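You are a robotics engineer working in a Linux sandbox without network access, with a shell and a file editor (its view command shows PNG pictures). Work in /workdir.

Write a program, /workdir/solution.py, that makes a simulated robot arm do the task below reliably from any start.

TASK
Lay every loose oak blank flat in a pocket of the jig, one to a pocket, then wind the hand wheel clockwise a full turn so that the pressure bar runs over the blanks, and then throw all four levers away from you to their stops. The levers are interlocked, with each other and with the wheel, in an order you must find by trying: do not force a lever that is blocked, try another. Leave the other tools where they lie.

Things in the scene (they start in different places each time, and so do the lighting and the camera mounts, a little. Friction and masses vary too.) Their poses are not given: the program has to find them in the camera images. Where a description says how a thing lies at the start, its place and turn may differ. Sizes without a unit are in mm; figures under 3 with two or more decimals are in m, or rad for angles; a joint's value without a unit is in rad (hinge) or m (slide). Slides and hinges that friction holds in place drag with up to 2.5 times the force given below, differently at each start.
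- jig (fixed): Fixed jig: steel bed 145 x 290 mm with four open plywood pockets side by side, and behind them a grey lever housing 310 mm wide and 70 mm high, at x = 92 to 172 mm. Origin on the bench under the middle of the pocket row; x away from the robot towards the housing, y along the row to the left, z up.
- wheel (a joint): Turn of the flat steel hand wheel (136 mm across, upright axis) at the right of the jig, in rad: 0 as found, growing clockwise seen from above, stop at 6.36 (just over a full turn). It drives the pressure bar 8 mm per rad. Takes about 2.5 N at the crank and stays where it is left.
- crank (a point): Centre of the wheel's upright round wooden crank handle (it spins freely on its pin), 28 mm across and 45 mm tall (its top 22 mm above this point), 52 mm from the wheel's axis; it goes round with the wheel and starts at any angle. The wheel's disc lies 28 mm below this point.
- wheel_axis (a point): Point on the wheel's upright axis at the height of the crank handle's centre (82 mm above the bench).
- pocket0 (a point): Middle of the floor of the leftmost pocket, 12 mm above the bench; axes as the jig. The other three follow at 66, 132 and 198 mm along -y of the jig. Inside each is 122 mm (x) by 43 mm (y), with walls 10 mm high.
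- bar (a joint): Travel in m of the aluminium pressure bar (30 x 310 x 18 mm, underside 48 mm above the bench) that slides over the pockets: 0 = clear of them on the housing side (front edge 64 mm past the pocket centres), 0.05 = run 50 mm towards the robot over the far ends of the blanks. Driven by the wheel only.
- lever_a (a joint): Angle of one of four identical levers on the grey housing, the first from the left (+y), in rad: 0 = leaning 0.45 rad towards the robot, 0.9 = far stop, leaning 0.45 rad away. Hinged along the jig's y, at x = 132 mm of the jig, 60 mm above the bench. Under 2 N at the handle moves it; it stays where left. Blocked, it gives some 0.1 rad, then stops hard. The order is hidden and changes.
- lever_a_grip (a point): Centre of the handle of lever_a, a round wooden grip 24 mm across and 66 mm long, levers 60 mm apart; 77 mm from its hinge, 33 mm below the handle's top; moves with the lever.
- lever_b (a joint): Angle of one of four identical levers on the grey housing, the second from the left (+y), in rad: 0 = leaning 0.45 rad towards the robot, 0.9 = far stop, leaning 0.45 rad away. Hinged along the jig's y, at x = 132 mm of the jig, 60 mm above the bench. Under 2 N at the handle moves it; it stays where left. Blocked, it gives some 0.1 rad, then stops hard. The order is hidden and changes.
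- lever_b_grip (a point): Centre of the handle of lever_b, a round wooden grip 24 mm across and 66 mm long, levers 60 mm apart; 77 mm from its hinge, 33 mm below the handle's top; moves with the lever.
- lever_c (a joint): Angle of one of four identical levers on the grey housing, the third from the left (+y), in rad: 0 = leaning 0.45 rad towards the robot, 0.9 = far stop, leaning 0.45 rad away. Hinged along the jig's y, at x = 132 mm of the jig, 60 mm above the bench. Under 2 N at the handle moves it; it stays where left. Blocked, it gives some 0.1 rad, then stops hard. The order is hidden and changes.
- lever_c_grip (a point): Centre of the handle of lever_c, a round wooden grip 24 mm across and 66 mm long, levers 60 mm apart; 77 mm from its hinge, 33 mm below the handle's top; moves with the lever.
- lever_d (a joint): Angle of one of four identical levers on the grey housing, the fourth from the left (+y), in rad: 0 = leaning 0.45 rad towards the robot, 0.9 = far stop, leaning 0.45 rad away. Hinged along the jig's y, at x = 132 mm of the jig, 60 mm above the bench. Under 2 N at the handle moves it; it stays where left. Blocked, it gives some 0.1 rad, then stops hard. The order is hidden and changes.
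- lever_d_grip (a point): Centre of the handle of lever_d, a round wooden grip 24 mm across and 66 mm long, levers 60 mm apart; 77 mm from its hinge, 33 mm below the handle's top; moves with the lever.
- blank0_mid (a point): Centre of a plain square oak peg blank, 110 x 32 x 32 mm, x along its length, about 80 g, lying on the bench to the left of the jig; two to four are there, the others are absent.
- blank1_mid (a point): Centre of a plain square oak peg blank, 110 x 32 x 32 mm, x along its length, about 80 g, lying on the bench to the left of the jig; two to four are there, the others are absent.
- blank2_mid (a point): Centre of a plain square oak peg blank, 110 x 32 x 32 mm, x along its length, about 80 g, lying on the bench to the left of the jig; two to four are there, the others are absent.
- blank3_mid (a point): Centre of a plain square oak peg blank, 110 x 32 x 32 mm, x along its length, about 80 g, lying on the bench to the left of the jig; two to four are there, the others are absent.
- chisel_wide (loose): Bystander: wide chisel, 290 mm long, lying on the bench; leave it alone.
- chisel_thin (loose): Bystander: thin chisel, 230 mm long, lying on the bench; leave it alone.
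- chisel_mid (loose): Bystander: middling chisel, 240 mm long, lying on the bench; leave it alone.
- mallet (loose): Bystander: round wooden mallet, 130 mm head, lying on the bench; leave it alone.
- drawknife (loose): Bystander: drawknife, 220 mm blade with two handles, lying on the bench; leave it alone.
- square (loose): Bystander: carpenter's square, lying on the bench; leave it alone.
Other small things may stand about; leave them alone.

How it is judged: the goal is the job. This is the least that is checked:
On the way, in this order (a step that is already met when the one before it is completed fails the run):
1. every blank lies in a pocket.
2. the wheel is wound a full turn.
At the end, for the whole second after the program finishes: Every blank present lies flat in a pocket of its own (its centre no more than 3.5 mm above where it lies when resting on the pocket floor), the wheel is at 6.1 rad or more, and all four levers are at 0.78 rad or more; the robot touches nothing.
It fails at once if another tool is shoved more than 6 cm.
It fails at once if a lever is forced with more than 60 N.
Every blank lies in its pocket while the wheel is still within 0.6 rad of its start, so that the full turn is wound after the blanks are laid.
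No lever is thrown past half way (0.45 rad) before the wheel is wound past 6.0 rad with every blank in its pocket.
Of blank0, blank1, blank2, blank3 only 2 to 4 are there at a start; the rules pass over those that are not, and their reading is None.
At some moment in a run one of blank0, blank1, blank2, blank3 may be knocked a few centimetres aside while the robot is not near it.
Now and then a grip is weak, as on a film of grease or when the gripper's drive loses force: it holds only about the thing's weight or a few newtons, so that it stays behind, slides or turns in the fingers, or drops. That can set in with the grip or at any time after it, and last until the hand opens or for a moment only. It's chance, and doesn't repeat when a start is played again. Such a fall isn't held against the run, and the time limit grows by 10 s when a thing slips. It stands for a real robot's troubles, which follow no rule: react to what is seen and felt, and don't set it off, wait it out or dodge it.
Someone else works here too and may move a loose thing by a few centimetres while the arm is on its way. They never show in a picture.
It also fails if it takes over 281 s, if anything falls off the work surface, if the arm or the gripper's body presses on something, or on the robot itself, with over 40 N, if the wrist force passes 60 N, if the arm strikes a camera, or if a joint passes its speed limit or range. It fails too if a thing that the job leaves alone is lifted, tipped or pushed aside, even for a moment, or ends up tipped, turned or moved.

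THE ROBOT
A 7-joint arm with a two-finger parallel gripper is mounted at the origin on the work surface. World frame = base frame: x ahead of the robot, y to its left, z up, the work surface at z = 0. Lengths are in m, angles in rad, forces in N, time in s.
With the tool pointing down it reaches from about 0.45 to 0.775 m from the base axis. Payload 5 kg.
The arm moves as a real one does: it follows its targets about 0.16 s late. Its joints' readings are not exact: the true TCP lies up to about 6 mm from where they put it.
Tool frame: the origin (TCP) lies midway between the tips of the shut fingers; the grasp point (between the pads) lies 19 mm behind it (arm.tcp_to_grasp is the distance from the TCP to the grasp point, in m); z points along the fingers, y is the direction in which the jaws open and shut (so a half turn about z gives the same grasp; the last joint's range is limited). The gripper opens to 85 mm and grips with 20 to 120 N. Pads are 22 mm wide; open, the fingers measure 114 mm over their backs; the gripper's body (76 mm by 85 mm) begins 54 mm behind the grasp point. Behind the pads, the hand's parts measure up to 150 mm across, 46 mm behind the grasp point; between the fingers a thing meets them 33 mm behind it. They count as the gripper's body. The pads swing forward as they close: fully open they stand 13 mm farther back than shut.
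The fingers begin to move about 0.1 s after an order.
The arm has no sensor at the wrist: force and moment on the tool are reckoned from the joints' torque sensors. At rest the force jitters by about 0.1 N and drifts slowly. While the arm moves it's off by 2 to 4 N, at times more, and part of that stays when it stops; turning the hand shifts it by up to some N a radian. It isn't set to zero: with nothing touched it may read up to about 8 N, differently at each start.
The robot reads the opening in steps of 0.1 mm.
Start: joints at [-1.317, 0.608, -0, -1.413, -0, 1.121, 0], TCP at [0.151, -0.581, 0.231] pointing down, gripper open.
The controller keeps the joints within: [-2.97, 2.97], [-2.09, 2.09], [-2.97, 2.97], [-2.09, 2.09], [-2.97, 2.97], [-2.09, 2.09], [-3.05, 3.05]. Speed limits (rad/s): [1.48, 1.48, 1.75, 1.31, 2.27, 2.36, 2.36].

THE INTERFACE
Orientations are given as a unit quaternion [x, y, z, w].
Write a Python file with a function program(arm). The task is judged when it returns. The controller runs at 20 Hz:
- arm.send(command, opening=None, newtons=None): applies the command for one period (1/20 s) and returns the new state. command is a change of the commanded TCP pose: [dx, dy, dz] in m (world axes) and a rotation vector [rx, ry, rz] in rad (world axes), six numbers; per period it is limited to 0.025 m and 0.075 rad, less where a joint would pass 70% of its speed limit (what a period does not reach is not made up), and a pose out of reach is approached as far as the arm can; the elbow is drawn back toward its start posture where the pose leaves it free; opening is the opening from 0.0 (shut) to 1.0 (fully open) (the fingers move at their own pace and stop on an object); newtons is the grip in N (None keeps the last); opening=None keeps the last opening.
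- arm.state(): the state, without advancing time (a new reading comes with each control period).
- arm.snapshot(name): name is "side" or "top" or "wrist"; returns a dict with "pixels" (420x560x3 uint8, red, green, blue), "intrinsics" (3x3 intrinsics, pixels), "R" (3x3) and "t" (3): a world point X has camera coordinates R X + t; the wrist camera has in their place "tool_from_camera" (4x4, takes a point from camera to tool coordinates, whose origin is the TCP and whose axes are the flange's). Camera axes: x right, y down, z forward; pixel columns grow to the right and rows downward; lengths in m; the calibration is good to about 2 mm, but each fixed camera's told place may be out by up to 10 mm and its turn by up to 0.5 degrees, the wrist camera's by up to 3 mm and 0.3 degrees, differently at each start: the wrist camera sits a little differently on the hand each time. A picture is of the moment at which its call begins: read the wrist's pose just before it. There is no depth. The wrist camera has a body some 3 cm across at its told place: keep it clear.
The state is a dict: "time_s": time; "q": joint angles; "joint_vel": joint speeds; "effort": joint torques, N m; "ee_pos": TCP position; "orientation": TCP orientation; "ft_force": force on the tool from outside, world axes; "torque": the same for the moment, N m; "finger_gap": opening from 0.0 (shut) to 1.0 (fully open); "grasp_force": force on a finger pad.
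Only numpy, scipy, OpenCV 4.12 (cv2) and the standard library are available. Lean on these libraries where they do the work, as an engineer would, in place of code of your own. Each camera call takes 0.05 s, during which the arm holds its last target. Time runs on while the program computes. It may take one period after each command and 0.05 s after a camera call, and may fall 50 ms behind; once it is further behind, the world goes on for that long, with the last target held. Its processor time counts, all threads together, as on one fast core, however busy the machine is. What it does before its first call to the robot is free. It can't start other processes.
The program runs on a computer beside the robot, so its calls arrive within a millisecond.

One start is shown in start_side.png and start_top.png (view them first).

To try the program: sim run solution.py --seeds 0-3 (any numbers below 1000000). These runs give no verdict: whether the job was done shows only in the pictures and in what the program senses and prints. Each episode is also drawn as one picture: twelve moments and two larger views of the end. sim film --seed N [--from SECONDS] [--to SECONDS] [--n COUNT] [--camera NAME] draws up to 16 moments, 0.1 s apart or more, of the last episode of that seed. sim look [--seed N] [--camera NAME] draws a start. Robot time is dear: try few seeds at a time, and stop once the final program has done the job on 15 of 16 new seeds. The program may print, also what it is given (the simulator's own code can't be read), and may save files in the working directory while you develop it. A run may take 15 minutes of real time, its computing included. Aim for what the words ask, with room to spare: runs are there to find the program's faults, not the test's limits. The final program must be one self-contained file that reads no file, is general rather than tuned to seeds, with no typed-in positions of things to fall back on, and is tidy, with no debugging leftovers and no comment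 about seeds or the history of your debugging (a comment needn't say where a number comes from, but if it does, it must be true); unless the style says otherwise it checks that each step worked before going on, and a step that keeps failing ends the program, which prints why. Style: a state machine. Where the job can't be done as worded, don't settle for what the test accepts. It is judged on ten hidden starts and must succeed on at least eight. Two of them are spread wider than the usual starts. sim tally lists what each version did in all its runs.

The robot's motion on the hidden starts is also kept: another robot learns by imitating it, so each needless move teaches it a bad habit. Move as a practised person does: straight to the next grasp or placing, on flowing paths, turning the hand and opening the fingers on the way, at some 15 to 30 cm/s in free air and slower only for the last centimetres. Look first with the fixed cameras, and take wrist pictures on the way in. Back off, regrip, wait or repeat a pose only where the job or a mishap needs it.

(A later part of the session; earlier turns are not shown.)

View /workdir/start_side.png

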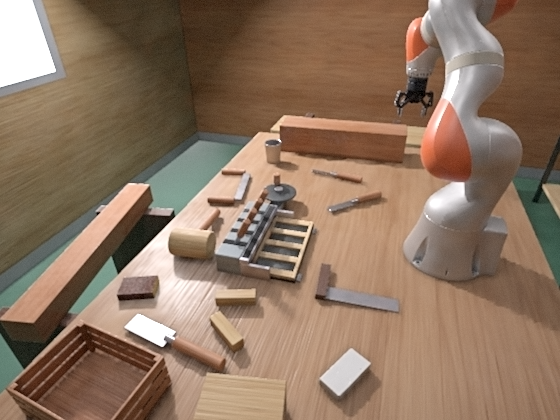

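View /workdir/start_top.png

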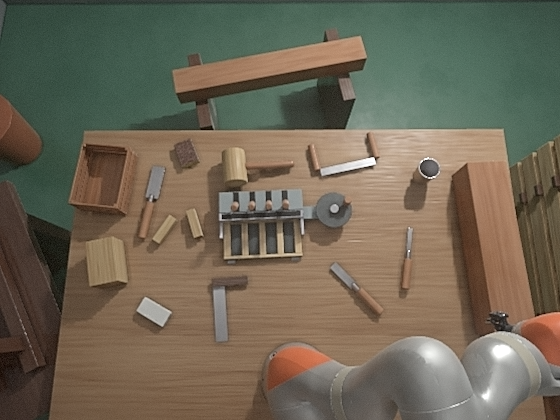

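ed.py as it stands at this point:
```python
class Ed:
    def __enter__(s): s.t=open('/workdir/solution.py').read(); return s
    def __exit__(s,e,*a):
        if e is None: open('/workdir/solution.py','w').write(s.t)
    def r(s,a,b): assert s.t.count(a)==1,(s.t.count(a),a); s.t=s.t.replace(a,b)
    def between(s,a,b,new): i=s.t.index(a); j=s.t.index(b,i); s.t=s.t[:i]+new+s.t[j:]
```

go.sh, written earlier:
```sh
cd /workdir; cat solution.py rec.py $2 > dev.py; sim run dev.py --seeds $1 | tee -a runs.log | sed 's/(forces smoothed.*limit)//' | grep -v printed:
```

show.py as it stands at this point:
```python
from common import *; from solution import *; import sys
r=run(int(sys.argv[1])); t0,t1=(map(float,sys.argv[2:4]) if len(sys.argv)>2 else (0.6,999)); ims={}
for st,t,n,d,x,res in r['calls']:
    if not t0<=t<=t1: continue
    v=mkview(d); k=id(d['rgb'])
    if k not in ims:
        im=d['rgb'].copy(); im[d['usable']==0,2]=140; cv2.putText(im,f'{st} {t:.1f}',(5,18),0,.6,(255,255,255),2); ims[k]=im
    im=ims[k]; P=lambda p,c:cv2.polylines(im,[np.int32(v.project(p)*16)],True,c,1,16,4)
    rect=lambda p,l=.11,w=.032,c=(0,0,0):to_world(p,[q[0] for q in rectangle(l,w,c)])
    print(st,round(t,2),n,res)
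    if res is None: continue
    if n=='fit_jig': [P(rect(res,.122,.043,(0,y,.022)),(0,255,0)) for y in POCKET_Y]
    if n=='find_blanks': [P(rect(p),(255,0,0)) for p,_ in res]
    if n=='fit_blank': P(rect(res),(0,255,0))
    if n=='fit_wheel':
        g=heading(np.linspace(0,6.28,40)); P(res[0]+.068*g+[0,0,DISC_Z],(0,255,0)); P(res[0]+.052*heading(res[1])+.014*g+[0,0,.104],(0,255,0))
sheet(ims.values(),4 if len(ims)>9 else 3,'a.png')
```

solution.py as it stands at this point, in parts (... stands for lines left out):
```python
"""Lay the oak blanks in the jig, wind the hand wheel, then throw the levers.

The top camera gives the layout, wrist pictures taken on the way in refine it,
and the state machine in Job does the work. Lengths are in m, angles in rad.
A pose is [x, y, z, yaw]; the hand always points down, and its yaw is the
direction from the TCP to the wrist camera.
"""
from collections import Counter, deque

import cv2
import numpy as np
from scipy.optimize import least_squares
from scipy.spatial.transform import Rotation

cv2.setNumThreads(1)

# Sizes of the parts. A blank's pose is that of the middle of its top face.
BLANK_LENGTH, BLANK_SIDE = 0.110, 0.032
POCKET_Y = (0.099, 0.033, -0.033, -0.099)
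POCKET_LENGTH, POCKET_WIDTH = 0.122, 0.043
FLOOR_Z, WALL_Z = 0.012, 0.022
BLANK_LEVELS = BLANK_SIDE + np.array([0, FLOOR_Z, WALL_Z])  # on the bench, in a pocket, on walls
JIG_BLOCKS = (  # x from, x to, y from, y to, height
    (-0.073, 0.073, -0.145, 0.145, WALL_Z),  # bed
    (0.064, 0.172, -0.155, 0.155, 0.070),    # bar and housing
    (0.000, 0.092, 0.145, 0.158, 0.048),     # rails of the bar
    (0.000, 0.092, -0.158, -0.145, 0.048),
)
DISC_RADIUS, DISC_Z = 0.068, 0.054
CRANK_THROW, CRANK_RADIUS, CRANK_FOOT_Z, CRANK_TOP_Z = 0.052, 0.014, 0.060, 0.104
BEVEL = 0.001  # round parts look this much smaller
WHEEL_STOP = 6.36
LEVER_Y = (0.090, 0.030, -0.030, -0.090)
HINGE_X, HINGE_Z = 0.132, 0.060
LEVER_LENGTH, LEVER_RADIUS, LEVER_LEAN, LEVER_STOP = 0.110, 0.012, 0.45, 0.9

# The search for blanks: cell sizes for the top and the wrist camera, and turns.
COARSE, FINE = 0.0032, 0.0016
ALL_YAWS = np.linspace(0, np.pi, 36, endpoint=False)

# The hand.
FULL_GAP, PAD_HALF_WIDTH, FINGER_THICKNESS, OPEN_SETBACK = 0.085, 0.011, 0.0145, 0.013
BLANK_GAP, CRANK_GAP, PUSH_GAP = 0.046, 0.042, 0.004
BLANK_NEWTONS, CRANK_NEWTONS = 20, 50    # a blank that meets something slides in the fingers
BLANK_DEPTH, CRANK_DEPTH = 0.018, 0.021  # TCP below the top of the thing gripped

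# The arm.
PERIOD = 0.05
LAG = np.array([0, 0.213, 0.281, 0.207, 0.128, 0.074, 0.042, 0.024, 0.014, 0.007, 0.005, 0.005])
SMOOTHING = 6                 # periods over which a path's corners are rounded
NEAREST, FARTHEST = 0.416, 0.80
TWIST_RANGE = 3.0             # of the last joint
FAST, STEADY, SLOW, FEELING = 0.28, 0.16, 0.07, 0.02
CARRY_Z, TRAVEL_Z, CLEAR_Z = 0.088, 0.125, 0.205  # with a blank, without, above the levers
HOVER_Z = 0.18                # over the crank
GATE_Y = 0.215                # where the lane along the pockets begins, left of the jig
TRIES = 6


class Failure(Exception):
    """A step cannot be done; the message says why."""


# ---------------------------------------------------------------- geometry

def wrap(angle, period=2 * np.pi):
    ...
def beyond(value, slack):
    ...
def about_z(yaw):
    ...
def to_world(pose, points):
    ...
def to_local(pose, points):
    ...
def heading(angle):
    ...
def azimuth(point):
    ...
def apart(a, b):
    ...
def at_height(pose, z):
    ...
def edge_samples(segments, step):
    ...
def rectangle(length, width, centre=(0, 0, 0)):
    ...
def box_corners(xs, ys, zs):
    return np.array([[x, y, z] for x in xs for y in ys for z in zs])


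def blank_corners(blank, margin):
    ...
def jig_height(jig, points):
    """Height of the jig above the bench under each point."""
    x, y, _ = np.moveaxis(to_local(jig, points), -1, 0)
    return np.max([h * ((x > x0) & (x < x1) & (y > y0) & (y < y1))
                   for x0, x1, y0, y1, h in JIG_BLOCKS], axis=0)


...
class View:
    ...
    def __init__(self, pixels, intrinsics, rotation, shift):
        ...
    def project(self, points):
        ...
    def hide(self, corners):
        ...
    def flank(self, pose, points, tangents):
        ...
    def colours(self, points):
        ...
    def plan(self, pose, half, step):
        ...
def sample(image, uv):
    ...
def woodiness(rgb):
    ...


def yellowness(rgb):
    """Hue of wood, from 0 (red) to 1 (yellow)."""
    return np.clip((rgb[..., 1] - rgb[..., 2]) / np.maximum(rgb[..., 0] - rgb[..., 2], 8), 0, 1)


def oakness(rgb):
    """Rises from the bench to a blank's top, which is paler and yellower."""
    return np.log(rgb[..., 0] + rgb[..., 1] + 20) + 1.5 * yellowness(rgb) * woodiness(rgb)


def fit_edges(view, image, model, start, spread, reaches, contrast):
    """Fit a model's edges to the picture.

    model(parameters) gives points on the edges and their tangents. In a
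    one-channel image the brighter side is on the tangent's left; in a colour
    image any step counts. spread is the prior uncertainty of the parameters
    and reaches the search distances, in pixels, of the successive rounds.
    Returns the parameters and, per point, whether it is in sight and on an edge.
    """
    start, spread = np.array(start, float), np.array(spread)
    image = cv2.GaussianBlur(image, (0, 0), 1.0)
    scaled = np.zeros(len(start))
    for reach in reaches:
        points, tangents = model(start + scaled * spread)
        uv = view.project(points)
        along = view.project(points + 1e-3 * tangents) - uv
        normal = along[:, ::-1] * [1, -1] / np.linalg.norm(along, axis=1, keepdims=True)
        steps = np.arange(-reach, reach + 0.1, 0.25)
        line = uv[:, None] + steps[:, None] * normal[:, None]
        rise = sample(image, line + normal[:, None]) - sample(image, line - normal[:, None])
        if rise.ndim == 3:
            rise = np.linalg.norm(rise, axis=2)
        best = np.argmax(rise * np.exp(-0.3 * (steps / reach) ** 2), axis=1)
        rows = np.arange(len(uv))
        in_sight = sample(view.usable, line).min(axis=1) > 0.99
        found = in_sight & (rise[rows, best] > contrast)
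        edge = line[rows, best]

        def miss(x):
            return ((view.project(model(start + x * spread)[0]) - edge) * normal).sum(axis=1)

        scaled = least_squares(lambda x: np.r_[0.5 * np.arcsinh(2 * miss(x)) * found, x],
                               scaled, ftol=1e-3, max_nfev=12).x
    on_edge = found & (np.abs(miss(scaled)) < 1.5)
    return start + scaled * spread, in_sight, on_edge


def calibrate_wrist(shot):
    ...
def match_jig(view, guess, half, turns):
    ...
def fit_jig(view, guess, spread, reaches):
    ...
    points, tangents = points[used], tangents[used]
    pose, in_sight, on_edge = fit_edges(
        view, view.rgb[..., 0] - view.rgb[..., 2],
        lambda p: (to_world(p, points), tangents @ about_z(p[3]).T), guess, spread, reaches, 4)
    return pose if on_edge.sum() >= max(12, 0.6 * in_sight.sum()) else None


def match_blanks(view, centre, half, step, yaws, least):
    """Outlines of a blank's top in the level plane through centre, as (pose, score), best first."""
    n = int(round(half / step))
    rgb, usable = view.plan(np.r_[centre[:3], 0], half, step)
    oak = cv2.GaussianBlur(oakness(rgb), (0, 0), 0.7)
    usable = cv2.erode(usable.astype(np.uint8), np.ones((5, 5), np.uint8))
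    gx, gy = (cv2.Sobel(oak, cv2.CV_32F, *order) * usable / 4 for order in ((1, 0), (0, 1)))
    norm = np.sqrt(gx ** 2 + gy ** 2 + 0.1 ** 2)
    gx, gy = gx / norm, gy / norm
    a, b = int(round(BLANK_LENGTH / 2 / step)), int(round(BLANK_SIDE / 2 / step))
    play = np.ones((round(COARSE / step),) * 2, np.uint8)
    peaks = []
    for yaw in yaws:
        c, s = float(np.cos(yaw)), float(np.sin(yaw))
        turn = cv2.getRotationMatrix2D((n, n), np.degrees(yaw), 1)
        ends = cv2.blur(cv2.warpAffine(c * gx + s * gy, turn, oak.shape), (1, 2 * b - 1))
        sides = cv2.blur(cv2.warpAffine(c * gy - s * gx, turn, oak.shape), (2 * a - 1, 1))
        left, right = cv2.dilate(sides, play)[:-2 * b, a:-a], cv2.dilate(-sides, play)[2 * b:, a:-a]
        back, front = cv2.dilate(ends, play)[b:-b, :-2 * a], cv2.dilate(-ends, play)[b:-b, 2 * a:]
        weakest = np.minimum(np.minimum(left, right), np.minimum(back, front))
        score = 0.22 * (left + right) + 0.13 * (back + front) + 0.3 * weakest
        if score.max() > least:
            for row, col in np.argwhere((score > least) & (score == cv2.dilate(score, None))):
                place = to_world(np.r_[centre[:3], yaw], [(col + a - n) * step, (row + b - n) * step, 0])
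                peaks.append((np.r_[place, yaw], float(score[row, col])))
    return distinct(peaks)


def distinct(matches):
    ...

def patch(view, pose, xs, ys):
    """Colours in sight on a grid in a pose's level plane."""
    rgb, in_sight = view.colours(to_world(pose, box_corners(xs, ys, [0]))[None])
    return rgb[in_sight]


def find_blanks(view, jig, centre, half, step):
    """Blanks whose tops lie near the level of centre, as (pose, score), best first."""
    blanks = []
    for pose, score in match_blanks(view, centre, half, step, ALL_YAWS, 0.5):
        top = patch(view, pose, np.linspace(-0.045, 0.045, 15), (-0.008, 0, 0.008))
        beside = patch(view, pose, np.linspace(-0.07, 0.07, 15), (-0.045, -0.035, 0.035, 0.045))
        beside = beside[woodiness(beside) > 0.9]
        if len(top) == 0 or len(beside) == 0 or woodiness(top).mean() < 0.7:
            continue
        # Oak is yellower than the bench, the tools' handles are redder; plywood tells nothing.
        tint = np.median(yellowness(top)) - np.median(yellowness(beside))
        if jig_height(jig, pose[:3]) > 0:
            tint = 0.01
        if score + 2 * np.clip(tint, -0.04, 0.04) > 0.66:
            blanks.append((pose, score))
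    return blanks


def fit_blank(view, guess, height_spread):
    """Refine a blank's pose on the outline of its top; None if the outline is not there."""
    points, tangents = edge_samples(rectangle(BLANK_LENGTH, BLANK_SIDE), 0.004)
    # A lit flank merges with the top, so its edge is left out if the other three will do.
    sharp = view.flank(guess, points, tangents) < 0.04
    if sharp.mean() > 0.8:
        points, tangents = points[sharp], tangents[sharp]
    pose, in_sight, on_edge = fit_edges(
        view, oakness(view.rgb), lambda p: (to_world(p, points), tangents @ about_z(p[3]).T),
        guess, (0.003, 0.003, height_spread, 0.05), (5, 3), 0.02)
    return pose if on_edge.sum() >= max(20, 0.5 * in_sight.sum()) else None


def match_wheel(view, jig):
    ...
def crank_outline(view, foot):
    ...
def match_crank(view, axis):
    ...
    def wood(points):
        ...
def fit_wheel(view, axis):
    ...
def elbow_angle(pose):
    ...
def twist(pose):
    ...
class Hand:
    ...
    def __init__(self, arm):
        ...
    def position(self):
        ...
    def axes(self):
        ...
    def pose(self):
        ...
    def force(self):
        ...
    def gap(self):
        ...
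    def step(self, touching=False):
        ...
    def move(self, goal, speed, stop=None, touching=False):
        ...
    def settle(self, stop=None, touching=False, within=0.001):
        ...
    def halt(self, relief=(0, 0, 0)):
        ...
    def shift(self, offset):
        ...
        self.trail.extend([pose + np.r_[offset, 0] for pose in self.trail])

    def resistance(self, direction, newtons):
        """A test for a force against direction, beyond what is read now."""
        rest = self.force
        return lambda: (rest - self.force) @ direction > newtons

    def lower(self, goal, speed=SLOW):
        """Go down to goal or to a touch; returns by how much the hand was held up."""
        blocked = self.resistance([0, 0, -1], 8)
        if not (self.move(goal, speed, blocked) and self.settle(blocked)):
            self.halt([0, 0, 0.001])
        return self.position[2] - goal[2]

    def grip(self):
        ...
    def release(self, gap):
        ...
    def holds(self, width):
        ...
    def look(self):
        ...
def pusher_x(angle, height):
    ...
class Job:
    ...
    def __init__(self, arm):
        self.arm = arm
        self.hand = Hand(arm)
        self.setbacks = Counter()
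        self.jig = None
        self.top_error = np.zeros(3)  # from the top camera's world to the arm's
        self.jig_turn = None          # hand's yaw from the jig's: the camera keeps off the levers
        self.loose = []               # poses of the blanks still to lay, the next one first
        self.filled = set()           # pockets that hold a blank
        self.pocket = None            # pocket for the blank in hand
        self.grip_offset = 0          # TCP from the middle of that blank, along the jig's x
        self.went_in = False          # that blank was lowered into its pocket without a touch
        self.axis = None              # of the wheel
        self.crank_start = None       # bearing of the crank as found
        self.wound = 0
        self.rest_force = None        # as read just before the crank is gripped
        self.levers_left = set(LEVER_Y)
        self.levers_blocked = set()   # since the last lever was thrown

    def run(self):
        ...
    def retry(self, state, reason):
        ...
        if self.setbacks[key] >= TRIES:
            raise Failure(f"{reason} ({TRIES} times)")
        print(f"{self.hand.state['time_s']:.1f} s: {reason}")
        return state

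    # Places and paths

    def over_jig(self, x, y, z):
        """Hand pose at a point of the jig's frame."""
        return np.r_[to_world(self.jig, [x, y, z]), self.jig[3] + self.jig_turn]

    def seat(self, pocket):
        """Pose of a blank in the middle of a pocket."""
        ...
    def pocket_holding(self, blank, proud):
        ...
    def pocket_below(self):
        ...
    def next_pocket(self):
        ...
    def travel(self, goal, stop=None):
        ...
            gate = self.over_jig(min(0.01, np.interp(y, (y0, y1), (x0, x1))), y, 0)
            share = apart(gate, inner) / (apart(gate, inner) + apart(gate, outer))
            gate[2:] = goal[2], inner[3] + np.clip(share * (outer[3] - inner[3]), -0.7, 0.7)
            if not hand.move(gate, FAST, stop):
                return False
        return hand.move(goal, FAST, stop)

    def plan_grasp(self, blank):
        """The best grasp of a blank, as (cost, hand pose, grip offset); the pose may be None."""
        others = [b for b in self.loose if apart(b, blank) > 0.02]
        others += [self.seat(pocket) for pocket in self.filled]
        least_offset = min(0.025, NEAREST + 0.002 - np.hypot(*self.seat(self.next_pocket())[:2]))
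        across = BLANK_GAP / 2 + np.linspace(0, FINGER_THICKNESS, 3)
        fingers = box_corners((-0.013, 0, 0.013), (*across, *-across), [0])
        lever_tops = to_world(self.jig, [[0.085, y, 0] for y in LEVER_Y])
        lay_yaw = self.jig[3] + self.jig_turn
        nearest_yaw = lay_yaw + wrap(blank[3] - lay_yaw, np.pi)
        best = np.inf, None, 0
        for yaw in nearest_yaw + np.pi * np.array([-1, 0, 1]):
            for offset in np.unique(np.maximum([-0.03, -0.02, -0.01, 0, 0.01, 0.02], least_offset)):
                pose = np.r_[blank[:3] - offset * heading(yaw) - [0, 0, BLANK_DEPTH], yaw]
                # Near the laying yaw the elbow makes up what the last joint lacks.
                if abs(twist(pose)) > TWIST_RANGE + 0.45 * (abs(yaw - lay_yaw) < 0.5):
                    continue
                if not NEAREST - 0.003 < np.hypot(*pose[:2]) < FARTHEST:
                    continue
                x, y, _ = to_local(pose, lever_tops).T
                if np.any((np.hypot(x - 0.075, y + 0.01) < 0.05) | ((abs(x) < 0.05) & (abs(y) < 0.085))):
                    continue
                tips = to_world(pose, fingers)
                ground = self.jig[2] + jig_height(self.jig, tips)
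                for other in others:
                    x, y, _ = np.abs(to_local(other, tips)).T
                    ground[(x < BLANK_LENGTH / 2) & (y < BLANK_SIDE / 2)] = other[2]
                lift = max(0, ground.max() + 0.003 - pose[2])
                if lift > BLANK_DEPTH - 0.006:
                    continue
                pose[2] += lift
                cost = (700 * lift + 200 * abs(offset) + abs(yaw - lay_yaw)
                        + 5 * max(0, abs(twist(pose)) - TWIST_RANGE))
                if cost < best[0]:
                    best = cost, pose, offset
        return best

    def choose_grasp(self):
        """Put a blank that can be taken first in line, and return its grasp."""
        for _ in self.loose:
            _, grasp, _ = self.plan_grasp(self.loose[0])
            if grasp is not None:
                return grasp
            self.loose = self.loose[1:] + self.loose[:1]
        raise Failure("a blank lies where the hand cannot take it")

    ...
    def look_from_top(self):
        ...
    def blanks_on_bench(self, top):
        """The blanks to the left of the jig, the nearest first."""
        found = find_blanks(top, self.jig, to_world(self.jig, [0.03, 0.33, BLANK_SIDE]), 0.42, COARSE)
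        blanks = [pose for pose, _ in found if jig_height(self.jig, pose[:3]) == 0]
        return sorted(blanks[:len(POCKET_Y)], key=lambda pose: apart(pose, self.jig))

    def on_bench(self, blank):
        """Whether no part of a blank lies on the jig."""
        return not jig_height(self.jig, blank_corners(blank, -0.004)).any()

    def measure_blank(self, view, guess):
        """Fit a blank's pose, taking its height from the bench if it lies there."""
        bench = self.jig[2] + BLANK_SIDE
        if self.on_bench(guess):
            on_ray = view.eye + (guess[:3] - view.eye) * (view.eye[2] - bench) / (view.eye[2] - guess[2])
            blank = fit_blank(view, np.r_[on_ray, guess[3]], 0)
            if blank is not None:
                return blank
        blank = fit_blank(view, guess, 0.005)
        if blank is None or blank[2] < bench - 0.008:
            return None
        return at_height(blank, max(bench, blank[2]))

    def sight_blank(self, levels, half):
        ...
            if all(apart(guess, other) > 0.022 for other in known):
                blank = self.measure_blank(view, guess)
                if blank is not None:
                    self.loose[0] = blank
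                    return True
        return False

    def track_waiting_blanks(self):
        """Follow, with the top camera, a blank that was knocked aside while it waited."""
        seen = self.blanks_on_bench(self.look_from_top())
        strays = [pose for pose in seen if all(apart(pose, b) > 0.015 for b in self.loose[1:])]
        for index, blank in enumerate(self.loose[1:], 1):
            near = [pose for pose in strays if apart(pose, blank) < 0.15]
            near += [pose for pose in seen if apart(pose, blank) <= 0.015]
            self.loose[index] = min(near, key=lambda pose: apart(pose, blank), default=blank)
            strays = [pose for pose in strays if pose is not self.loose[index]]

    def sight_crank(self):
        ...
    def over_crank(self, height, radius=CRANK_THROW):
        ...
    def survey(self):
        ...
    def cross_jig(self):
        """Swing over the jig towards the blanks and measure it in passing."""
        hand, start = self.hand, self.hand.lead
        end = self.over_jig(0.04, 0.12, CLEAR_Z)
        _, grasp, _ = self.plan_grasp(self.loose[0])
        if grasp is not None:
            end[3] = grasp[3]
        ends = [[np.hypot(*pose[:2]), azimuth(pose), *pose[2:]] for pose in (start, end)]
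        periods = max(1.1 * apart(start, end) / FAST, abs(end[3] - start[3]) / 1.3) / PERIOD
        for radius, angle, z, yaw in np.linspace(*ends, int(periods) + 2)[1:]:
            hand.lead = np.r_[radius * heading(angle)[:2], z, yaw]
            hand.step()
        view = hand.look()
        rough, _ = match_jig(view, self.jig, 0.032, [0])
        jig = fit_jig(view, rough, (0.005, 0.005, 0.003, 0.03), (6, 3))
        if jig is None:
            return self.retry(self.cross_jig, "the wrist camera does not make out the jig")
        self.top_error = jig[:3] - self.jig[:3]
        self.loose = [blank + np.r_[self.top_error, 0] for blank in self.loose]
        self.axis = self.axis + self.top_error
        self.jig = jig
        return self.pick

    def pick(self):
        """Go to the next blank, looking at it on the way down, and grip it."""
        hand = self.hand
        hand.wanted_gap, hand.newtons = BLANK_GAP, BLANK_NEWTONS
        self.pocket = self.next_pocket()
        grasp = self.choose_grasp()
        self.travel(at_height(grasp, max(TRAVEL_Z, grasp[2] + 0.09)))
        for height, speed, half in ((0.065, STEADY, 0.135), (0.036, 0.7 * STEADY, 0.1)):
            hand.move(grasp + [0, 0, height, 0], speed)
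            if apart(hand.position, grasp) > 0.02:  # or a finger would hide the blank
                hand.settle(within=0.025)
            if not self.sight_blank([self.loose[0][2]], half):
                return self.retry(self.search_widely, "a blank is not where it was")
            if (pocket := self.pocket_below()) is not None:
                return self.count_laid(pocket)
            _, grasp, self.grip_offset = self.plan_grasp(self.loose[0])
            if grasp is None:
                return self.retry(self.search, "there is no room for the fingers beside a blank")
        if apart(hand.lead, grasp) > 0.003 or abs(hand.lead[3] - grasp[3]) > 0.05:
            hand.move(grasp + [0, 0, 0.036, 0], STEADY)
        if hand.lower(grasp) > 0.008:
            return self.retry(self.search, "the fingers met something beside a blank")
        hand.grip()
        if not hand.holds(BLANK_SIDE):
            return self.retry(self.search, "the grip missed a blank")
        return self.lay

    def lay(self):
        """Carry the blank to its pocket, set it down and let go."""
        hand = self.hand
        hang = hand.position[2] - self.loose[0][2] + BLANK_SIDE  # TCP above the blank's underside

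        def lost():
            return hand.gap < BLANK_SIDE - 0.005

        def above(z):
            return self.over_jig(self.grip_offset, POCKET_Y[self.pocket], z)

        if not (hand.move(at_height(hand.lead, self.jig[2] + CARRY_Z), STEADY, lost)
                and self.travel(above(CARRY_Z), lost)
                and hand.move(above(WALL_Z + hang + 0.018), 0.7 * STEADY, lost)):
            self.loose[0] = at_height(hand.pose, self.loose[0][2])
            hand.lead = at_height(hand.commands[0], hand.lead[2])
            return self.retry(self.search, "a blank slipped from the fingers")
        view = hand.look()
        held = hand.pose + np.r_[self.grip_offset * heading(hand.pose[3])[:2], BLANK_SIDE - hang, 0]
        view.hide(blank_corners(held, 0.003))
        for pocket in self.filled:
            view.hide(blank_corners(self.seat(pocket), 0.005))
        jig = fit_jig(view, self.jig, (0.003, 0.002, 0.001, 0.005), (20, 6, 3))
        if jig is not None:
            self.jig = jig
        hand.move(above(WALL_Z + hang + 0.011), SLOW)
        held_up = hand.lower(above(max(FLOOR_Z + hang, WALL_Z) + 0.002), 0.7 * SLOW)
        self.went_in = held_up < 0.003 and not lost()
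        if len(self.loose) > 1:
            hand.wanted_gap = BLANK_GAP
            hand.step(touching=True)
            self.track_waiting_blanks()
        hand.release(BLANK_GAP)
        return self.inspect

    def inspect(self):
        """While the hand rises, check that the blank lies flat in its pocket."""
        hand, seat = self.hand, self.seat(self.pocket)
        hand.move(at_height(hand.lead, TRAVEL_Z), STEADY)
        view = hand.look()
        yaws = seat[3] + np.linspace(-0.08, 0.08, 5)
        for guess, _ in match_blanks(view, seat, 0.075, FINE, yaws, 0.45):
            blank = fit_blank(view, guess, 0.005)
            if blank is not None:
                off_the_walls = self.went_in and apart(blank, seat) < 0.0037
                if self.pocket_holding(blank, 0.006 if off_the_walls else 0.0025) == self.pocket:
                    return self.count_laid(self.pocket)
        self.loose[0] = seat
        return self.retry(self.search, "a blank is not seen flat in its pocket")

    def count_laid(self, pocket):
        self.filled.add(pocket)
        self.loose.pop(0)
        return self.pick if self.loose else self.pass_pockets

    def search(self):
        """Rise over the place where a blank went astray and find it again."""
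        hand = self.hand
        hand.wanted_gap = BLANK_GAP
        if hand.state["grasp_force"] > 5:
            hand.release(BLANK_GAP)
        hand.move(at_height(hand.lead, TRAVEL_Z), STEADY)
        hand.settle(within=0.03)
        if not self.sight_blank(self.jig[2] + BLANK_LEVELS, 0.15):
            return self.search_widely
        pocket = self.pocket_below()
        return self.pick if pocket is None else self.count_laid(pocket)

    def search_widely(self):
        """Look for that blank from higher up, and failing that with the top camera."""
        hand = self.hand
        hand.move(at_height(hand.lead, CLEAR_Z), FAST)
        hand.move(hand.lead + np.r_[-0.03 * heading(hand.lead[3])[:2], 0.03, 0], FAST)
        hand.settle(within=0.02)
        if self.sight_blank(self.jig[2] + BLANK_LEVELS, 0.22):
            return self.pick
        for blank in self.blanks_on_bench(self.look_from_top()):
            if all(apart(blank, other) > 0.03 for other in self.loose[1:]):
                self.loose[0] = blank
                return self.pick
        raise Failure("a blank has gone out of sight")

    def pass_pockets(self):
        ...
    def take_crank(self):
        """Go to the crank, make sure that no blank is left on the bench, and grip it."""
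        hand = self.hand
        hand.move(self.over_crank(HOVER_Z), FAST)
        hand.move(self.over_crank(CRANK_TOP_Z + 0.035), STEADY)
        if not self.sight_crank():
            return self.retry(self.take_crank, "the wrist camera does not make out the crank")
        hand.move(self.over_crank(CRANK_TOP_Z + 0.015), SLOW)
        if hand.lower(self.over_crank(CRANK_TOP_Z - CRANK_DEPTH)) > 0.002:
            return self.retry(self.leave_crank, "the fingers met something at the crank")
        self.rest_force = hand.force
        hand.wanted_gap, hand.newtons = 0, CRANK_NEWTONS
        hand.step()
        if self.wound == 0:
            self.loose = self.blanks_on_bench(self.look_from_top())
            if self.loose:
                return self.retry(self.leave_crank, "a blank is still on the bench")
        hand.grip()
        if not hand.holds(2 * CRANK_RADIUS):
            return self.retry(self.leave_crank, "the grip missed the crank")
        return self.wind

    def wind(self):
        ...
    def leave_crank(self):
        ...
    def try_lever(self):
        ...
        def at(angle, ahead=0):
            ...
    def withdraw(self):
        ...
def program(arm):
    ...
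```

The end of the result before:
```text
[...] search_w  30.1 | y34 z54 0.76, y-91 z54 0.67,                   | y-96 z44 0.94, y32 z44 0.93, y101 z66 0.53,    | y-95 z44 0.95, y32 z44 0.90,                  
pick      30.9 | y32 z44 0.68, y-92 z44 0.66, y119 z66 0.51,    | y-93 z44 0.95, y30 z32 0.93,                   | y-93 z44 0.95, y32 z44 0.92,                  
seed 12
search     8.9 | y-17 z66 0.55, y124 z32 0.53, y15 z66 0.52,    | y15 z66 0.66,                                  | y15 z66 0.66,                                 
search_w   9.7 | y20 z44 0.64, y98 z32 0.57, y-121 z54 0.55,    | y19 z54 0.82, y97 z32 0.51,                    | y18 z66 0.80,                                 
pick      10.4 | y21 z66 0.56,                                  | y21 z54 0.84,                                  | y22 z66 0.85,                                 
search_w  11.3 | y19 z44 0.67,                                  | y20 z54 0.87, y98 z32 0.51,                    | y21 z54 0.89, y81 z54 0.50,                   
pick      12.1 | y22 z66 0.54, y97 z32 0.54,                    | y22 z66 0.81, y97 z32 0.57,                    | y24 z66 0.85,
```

```bash
cd /workdir; python3 - <<'E'
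from ed import Ed
with Ed() as e:
    e.r("Counter, deque","Counter, deque, namedtuple")
    e.r("class Failure(",'''# A way to take a blank; offset is the TCP's distance beyond its middle, away from the camera.
Grasp = namedtuple("Grasp", "cost pose offset gap")


class Failure(''')
    e.r("TRIES = 6\n\n\n#","TRIES = 6\n\n#")
    e.r("BLANK_GAP, CRANK_GAP, PUSH_GAP = 0.046, 0.042, 0.004","TIGHT_GAP, BLANK_GAP, WIDE_GAP, CRANK_GAP, PUSH_GAP = 0.039, 0.045, 0.058, 0.042, 0.004")
    e.between("BLANK_LEVELS =","JIG_BLOCKS","BLANK_LEVELS = BLANK_SIDE + np.array([0, FLOOR_Z, WALL_Z, 0.034])  # where a dropped one may lie\n")
    e.r("(0.000, 0.092, 0.145, 0.158","(0.002, 0.092, 0.145, 0.156"); e.r("(0.000, 0.092, -0.158","(0.002, 0.092, -0.156")
    e.between("def oakness(","def fit_edges",'''def redness(rgb):
    return np.log((rgb[..., 0] + 5) / (rgb[..., 1] + 5))


def oakness(rgb, oak):
    """Rises from the background to a blank's top.

    Against the bench it is enough that oak is paler and yellower. Against the
    jig's plywood, give the redness of the blank itself as oak.
    """
    paleness = np.log(rgb[..., 0] + rgb[..., 1] + 20)
    if oak is None:
        return paleness + 1.5 * yellowness(rgb) * woodiness(rgb)
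    return paleness - 5 * np.minimum(np.abs(redness(rgb) - oak), 0.15)


''')
    e.r("yaws, least):","yaws, least, oak):")
    e.r("oak = cv2.GaussianBlur(oakness(rgb)","image = cv2.GaussianBlur(oakness(rgb, oak)"); e.r("cv2.Sobel(oak,","cv2.Sobel(image,"); e.t=e.t.replace("oak.shape","image.shape")
    e.between("def find_blanks(","def fit_blank(",'''def top_colours(view, blank):
    return patch(view, blank, np.linspace(-0.045, 0.045, 15), (-0.008, 0, 0.008))


def find_blanks(view, centre, half, step, oak=None):
    """Likely blanks whose tops lie near the level of centre, as (pose, score)."""
    blanks = []
    for pose, score in match_blanks(view, centre, half, step, ALL_YAWS, 0.5, oak):
        top = top_colours(view, pose)
        if len(top) == 0 or woodiness(top).mean() < 0.7:
            continue
        beside = patch(view, pose, np.linspace(-0.07, 0.07, 15), (-0.045, -0.035, 0.035, 0.045))
        beside = beside[woodiness(beside) > 0.9]
        if oak is None and len(beside):  # oak is yellower than the bench, tool handles are redder
            score += 2 * np.clip(np.median(yellowness(top)) - np.median(yellowness(beside)), -0.04, 0.04)
        blanks.append((pose, score))
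    return blanks


''')
    e.r("ALL_YAWS = np","SURE = 0.68  # score above which an outline is taken for a blank\nALL_YAWS = np")
    e.r("def fit_blank(view, guess, height_spread):","def fit_blank(view, guess, height_spread, oak):"); e.r("oakness(view.rgb)","oakness(view.rgb, oak)")
    e.r("find_blanks(top, self.jig, to","find_blanks(top, to")
    e.r("for pose, _ in found if jig_height(self.jig, pose[:3]) == 0]","for pose, score in found if score > SURE and jig_height(self.jig, pose[:3]) == 0]")
    e.between("    def lower(","    def grip(",'''    def lower(self, goal, speed, stop=lambda: False):
        """Go down to goal, to a touch or until stop(); returns by how much the hand falls short."""
        touched = self.resistance([0, 0, -1], 8)

        def ended():
            return touched() or stop()

        if not (self.move(goal, speed, ended) and self.settle(ended)):
            self.halt([0, 0, 0.0025])
        return self.position[2] - goal[2]

''')
    e.r("CRANK_TOP_Z - CRANK_DEPTH)) > 0.002","CRANK_TOP_Z - CRANK_DEPTH), SLOW) > 0.002")
    e.between("    def plan_grasp(","    # Looking",'''    def can_reach(self, pose):
        """Whether the arm can take a low pose, with hand and camera clear of the levers."""
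        # Near the laying yaw the elbow makes up what the last joint lacks.
        twist_range = TWIST_RANGE + 0.45 * (abs(pose[3] - self.lay_yaw) < 0.5)
        x, y, _ = to_local(pose, to_world(self.jig, [[0.085, y, 0] for y in LEVER_Y])).T
        at_levers = (np.hypot(x - 0.075, y + 0.01) < 0.05) | ((abs(x) < 0.05) & (abs(y) < 0.085))
        return (abs(twist(pose)) < twist_range and not at_levers.any()
                and NEAREST - 0.004 < np.hypot(*pose[:2]) < FARTHEST)

    def ground_under(self, pose, gap):
        """The highest point of the bench, the jig and the other blanks under the fingers."""
        across = gap / 2 + np.linspace(0, FINGER_THICKNESS, 3)
        tips = to_world(pose, box_corners((-0.013, 0, 0.013), (*across, *-across), [0]))
        ground = self.jig[2] + jig_height(self.jig, tips).max()
        for other in self.other_blanks():
            x, y, _ = np.abs(to_local(other, tips)).T
            if np.any((x < BLANK_LENGTH / 2) & (y < BLANK_SIDE / 2)):
                ground = max(ground, other[2])
        return ground

    def plan_grasp(self):
        """The best Grasp of the next blank, or None."""
        blank = self.loose[0]
        if self.on_bench(blank):
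            gaps, depth = (BLANK_GAP, TIGHT_GAP), BLANK_DEPTH
        else:  # it may be tilted, and its height is less sure
            gaps, depth = (WIDE_GAP, BLANK_GAP, TIGHT_GAP), BLANK_DEPTH + 0.004
        # A pocket too near the robot is served by gripping the blank beyond its middle.
        least = min(0.025, NEAREST + 0.002 - np.hypot(*self.seat(self.next_pocket())[:2]))
        offsets = np.unique(np.maximum(np.linspace(-0.04, 0.02, 13), least))
        yaws = self.lay_yaw + wrap(blank[3] - self.lay_yaw, np.pi) + np.pi * np.array([-1, 0, 1])
        options = []
        for yaw, offset in product(yaws, offsets):
            pose = np.r_[blank[:3] - offset * heading(yaw) - [0, 0, depth], yaw]
            cost = 200 * abs(offset) + abs(yaw - self.lay_yaw) + 5 * abs(beyond(twist(pose), TWIST_RANGE))
            options += [Grasp(cost + 2 * rank, pose, offset, gap) for rank, gap in enumerate(gaps)]
        best = None
        for cost, pose, offset, gap in sorted(options, key=lambda option: option.cost):
            if (best is None or cost < best.cost) and self.can_reach(pose):
                lift = max(0, self.ground_under(pose, gap) + 0.003 - pose[2])
                cost += 700 * lift
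                if lift < depth - 0.006 and (best is None or cost < best.cost):
                    best = Grasp(cost, pose + [0, 0, lift, 0], offset, gap)
        return best

    def choose_grasp(self):
        """Put a blank that can be taken first in line, and return its Grasp."""
        for _ in self.loose:
            if grasp := self.plan_grasp():
                return grasp
            self.loose = self.loose[1:] + self.loose[:1]
        raise Failure("a blank lies where the hand cannot take it")

''')
    e.r("from collections import Counter, deque, namedtuple\n","from collections import Counter, deque, namedtuple\nfrom itertools import product\n")
    e.r("np.array([[x, y, z] for x in xs for y in ys for z in zs])","np.array(list(product(xs, ys, zs)))")
    e.t=e.t.replace("self.jig[3] + self.jig_turn","self.lay_yaw")
    e.r("    def over_jig(",'''    @property
    def lay_yaw(self):
        return self.jig[3] + self.jig_turn

    def other_blanks(self):
        return self.loose[1:] + [self.seat(pocket) for pocket in self.filled]

    def over_jig(''')
    e.between("    def measure_blank(","    def track_waiting",'''    def measure_blank(self, view, guess, oak):
        """Fit a blank's pose, taking its height from the bench if it lies there."""
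        bench = self.jig[2] + BLANK_SIDE
        if self.on_bench(guess):
            on_ray = view.eye + (guess[:3] - view.eye) * (view.eye[2] - bench) / (view.eye[2] - guess[2])
            blank = fit_blank(view, np.r_[on_ray, guess[3]], 0, oak)
            if blank is not None:
                return blank
        blank = fit_blank(view, guess, 0.005, oak)
        if blank is None or blank[2] < bench - 0.008:
            return None
        return at_height(blank, max(bench, blank[2]))

    def sight_blank(self, levels, half):
        """Update the next blank from a wrist picture; tells whether it was seen."""
        view, expected = self.hand.look(), self.loose[0]
        oak = self.oak if to_local(self.jig, expected[:3])[1] < GATE_Y else None
        found = distinct([match for z in levels
                          for match in find_blanks(view, at_height(expected, z), half, FINE, oak)])
        for guess, score in sorted(found, key=lambda match: apart(match[0], expected) - match[1]):
            if score < SURE - 0.12 * (apart(guess, expected) < 0.015):
                continue
            if any(apart(guess, other) < 0.025 for other in self.other_blanks()):
                continue
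            blank = self.measure_blank(view, guess, oak)
            if blank is not None:
                self.loose[0] = blank
                if self.on_bench(blank):
                    self.oak = float(np.median(redness(top_colours(view, guess))))
                return True
        return False

''')
    e.r("        self.grip_offset = 0          # TCP from the middle of that blank, along the jig's x\n","        self.grasp = None             # of that blank\n        self.oak = None               # its redness\n")
    e.r('''        _, grasp, _ = self.plan_grasp(self.loose[0])
        if grasp is not None:
            end[3] = grasp[3]''','''        if grasp := self.plan_grasp():
            end[3] = grasp.pose[3]''')
    e.between("    def pick(","        hand.grip()\n        if not hand.holds(BLANK",'''    def pick(self):
        """Go to the next blank, looking at it on the way down, and grip it."""
        hand = self.hand
        self.pocket = self.next_pocket()
        grasp = self.choose_grasp()
        hand.wanted_gap, hand.newtons = grasp.gap, BLANK_NEWTONS
        self.travel(at_height(grasp.pose, max(TRAVEL_Z, grasp.pose[2] + 0.09)))
        for height, speed, half in ((0.065, STEADY, 0.135), (0.038, 0.7 * STEADY, 0.09)):
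            hand.move(grasp.pose + [0, 0, height, 0], speed)
            if apart(hand.position, grasp.pose) > 0.02:  # a finger would hide the blank
                hand.settle(within=0.025)
            level = self.loose[0][2]
            if self.on_bench(self.loose[0]):
                seen = self.sight_blank([level], half)
            else:
                seen = self.sight_blank([level - 0.01, level, level + 0.01], 0.08)
            if not seen:
                return self.retry(self.search_widely, "a blank is not where it was")
            if (pocket := self.pocket_below()) is not None:
                hand.move(at_height(hand.lead, TRAVEL_Z), STEADY)
                return self.count_laid(pocket)
            self.grasp = grasp = self.plan_grasp()
            if grasp is None:
                return self.retry(self.search, "there is no room for the fingers beside a blank")
            hand.wanted_gap = grasp.gap
        if apart(hand.lead, grasp.pose) > 0.003 or abs(hand.lead[3] - grasp.pose[3]) > 0.05:
            hand.move(grasp.pose + [0, 0, 0.038, 0], STEADY)
        roomy = self.on_bench(self.loose[0]) and grasp.gap > TIGHT_GAP
        if hand.lower(grasp.pose, SLOW if roomy else 0.7 * FEELING) > 0.006:
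            return self.retry(self.search, "the fingers met something beside a blank")
''')
    e.r("self.over_jig(self.grip_offset,","self.over_jig(self.grasp.offset,"); e.r("self.grip_offset * heading","self.grasp.offset * heading")
    e.between("            self.loose[0] = at_height(hand.pose, self.loose[0][2])","        view = hand.look()\n        held","            return self.retry(self.recover, \"a blank slipped from the fingers\")\n")
    e.between("        hand.move(above(WALL_Z + hang + 0.011)","        if len(self.loose) > 1",'''        if not hand.move(above(WALL_Z + hang + 0.011), SLOW, lost):
            return self.retry(self.recover, "a blank slipped from the fingers")
        short = hand.lower(above(max(FLOOR_Z + hang, WALL_Z) + 0.002), 0.7 * SLOW, lost)
        self.went_in = short < 0.003 and not lost()
''')
    e.r("yaws, 0.45):\n            blank = fit_blank(view, guess, 0.005)","yaws, 0.45, self.oak):\n            blank = fit_blank(view, guess, 0.005, self.oak)")
    e.r("    def search(self):",'''    def recover(self):
        """Check the hand's motion after a slip: the blank is somewhere below."""
        hand = self.hand
        self.loose[0] = at_height(hand.pose, self.loose[0][2])
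        flung = apart(hand.lead, hand.position) > 0.02
        hand.wanted_gap = BLANK_GAP
        if hand.lead[2] < hand.position[2] - 0.005:
            hand.halt([0, 0, 0.01])
        else:
            hand.lead = at_height(hand.pose, hand.lead[2])
        return self.search_widely if flung else self.search

    def search(self):''')
    e.r("BLANK_LEVELS, 0.15)","BLANK_LEVELS, 0.11)"); e.r("BLANK_LEVELS, 0.22)","BLANK_LEVELS, 0.2)")
    e.r('''        hand.wanted_gap = BLANK_GAP
        if hand.state["grasp_force"] > 5:''','''        hand.wanted_gap = max(hand.wanted_gap, TIGHT_GAP)
        if hand.state["grasp_force"] > 5:''')
E
sed -i 's/print(st,round(t,2),n,res)/print(st,round(t,2),n,res) if n!="find_blanks" or len(sys.argv)>4 else 0/; s/for p,_ in res\]/for p,sc in res if sc>.6]/' show.py
bash go.sh 11-14 h_drop.py
```

```text
seed 11: ran (81.85 s, 0.3 s of it while the program computed)
  peaks : {'wrist_N': 24.26, 'joint_speed': 0.62}; upsets: ['blank2 knocked at 24.1 s']
      DROP at [  9.5 163.7  88. ]
    8.6 s: a blank slipped from the fingers
      DROP at [-4.7 95.5 88.1]
    27.1 s: a blank slipped from the fingers
    32.7 s: the grip missed a blank
      DROP at [ 25.8 225.8  88. ]
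    39.3 s: a blank slipped from the fingers
      DROP at [  1.5 115.5  85.8]
    54.4 s: a blank is not seen flat in its pocket
    Done: blanks laid, wheel wound, levers thrown.
    KEY 5471120 filled {0, 1, 2, 3} maxq7 3.0337 maxq4 2.038
    survey@0.1  | cross_jig@0.1 [450.6 -58.    2.1  78.7] | pick@3.0  | lay@6.2 [450.6 -58.    2.1  78.7] | search_widely@8.6  | pick@9.6  | lay@14.3 [448.5 -62.1   0.5  74. ] | inspect@17.1 [ 0.9  0.4 -0.4] | pick@17.8  | lay@23.2 [448.5 -62.1   0.5  74. ] | search_widely@27.1  | pick@28.1  | search@32.7  | pick@33.3  | lay@37.1 [448.5 -62.1   0.5  74. ] | search_widely@39.3  | pick@40.3  | lay@42.7 [448.5 -62.7   0.4  74. ] | inspect@45.6 [2.4 0.5 0.8] | pick@46.3  | lay@50.5 [448.5 -62.7   0.4  74. ] | inspect@54.0 [10.   4.9 -7.6] | search@54.4  | pass_pockets@54.5  | take_crank@55.5  | wind@58.1 6.47 | leave_crank@62.5 6.333 | try_lever@64.0 [ 73.2 -90.2] | try_lever@65.3 [151.6 -30.2] | try_lever@68.1 [ 72.4 -90.1] | try_lever@69.8 [151.6  30. ] | try_lever@72.8 [151.3  90. ] | try_lever@75.8 [151.6 -90. ] | withdraw@79.5 
seed 12: ran (65.98 s, 0.28 s of it while the program computed)
  peaks : {'wrist_N': 14.26, 'joint_speed': 0.62}; upsets: ['blank1 knocked at 15.7 s']
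      DROP at [  7.  123.2  88. ]
    8.4 s: a blank slipped from the fingers
    14.0 s: the grip missed a blank
      DROP at [-127.   252.2   87.9]
    22.1 s: a blank slipped from the fingers
      DROP at [  5.6 157.3  87.9]
    35.6 s: a blank slipped from the fingers
    40.3 s: the grip missed a blank
    44.9 s: the grip missed a blank
    49.9 s: the grip missed a blank
    54.6 s: the grip missed a blank
    59.5 s: the grip missed a blank
    Stopped in state 'pick': the grip missed a blank (6 times).
    KEY 5881723 filled {1, 2} maxq7 2.9957 maxq4 1.885
    survey@0.1  | cross_jig@0.1 [547.6  59.8  -3.5  82.1] | pick@3.7  | lay@6.5 [547.6  59.8  -3.5  82.1] | search_widely@8.4  | pick@9.4  | search@14.0  | pick@15.0  | pick@16.4  | lay@20.3 [547.6  59.8  -3.5  82.1] | search_widely@22.1  | pick@23.1  | lay@25.5 [547.8  60.   -2.7  81.1] | inspect@28.9 [-2.1 -0.   0.9] | pick@29.6  | lay@33.3 [547.8  60.   -2.7  81.1] | search@35.6  | pick@36.0  | search@40.3  | pick@41.3  | search@44.9  | pick@45.5  | search@49.9  | pick@50.5  | search@54.6  | pick@55.2  | search@59.5 
seed 13: ran (57.77 s, 0.27 s of it while the program computed)
  peaks : {'wrist_N': 24.29, 'joint_speed': 0.65}; upsets: ['blank1 was moved 32 mm at 3.8 s', 'blank1 knocked at 51.9 s']
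      DROP at [ 2.3 12.7 87.7]
    8.6 s: a blank slipped from the fingers
      DROP at [  4.7 108.   88. ]
    14.9 s: a blank slipped from the fingers
      DROP at [-29.8 193.8  88. ]
    21.1 s: a blank slipped from the fingers
    Done: blanks laid, wheel wound, levers thrown.
    KEY 6139071 filled {0, 1, 2} maxq7 3.0393 maxq4 1.814
    survey@0.1  | cross_jig@0.1 [508.2  57.8  -3.7  74.2] | pick@3.6  | lay@6.4 [508.8  57.1  -2.3  69.9] | search@8.6  | pick@9.1  | lay@12.8 [508.8  57.1  -2.3  69.9] | search@14.9  | pick@15.3  | pick@16.0  | lay@19.3 [508.8  57.1  -2.3  69.9] | search@21.1  | search_widely@21.5  | pick@22.4  | lay@24.8 [508.8  57.1  -2.3  69.9] | inspect@27.2 [0.2 0.4 1.2] | pass_pockets@27.9  | take_crank@29.0  | wind@31.3 6.485 | leave_crank@35.7 6.351 | try_lever@37.1 [ 73.8 -90.4] | try_lever@38.5 [ 72.5 -30.4] | try_lever@39.9 [150.3  29.6] | try_lever@42.6 [ 72.4 -30.3] | try_lever@44.3 [ 73.7 -90.4] | try_lever@45.8 [150.8  89.6] | try_lever@49.1 [150.1 -30.3] | try_lever@52.4 [150.1 -90.3] | withdraw@55.4 
seed 14: ran (42.85 s, 0.1 s of it while the program computed)
  peaks : {'wrist_N': 19.64, 'joint_speed': 0.67}
      DROP at [ 1.5 37.8 76.6]
      DROP at [  6.6 170.6  87.9]
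    15.0 s: a blank slipped from the fingers
    Done: blanks laid, wheel wound, levers thrown.
    KEY 6089382 filled {0, 1} maxq7 3.0416 maxq4 2.009
    survey@0.1  | cross_jig@0.1 [432.9  66.8  -2.6  85.4] | pick@3.5  | lay@6.0 [431.7  65.3  -2.3  84.3] | inspect@9.1 [ 0.9 -4.7  0.3] | pick@9.7  | lay@13.0 [431.7  65.3  -2.3  84.3] | search@15.0  | pick@15.3  | pass_pockets@15.9  | take_crank@17.1  | wind@19.8 6.485 | leave_crank@24.1 6.362 | try_lever@25.6 [149.7 -90.3] | try_lever@28.2 [ 72.3 -30.3] | try_lever@29.9 [150.1  29.7] | try_lever@32.6 [ 72.3 -30.3] | try_lever@34.3 [150.8  89.7] | try_lever@37.2 [149.9 -30.3] | withdraw@40.5 
seed 11 drawn, picture: /workdir/pics/film_68_11.png
seed 12 drawn, picture: /workdir/pics/film_68_12.png
seed 13 drawn, picture: /workdir/pics/film_68_13.png
seed 14 drawn, picture: /workdir/pics/film_68_14.png
4 run
```

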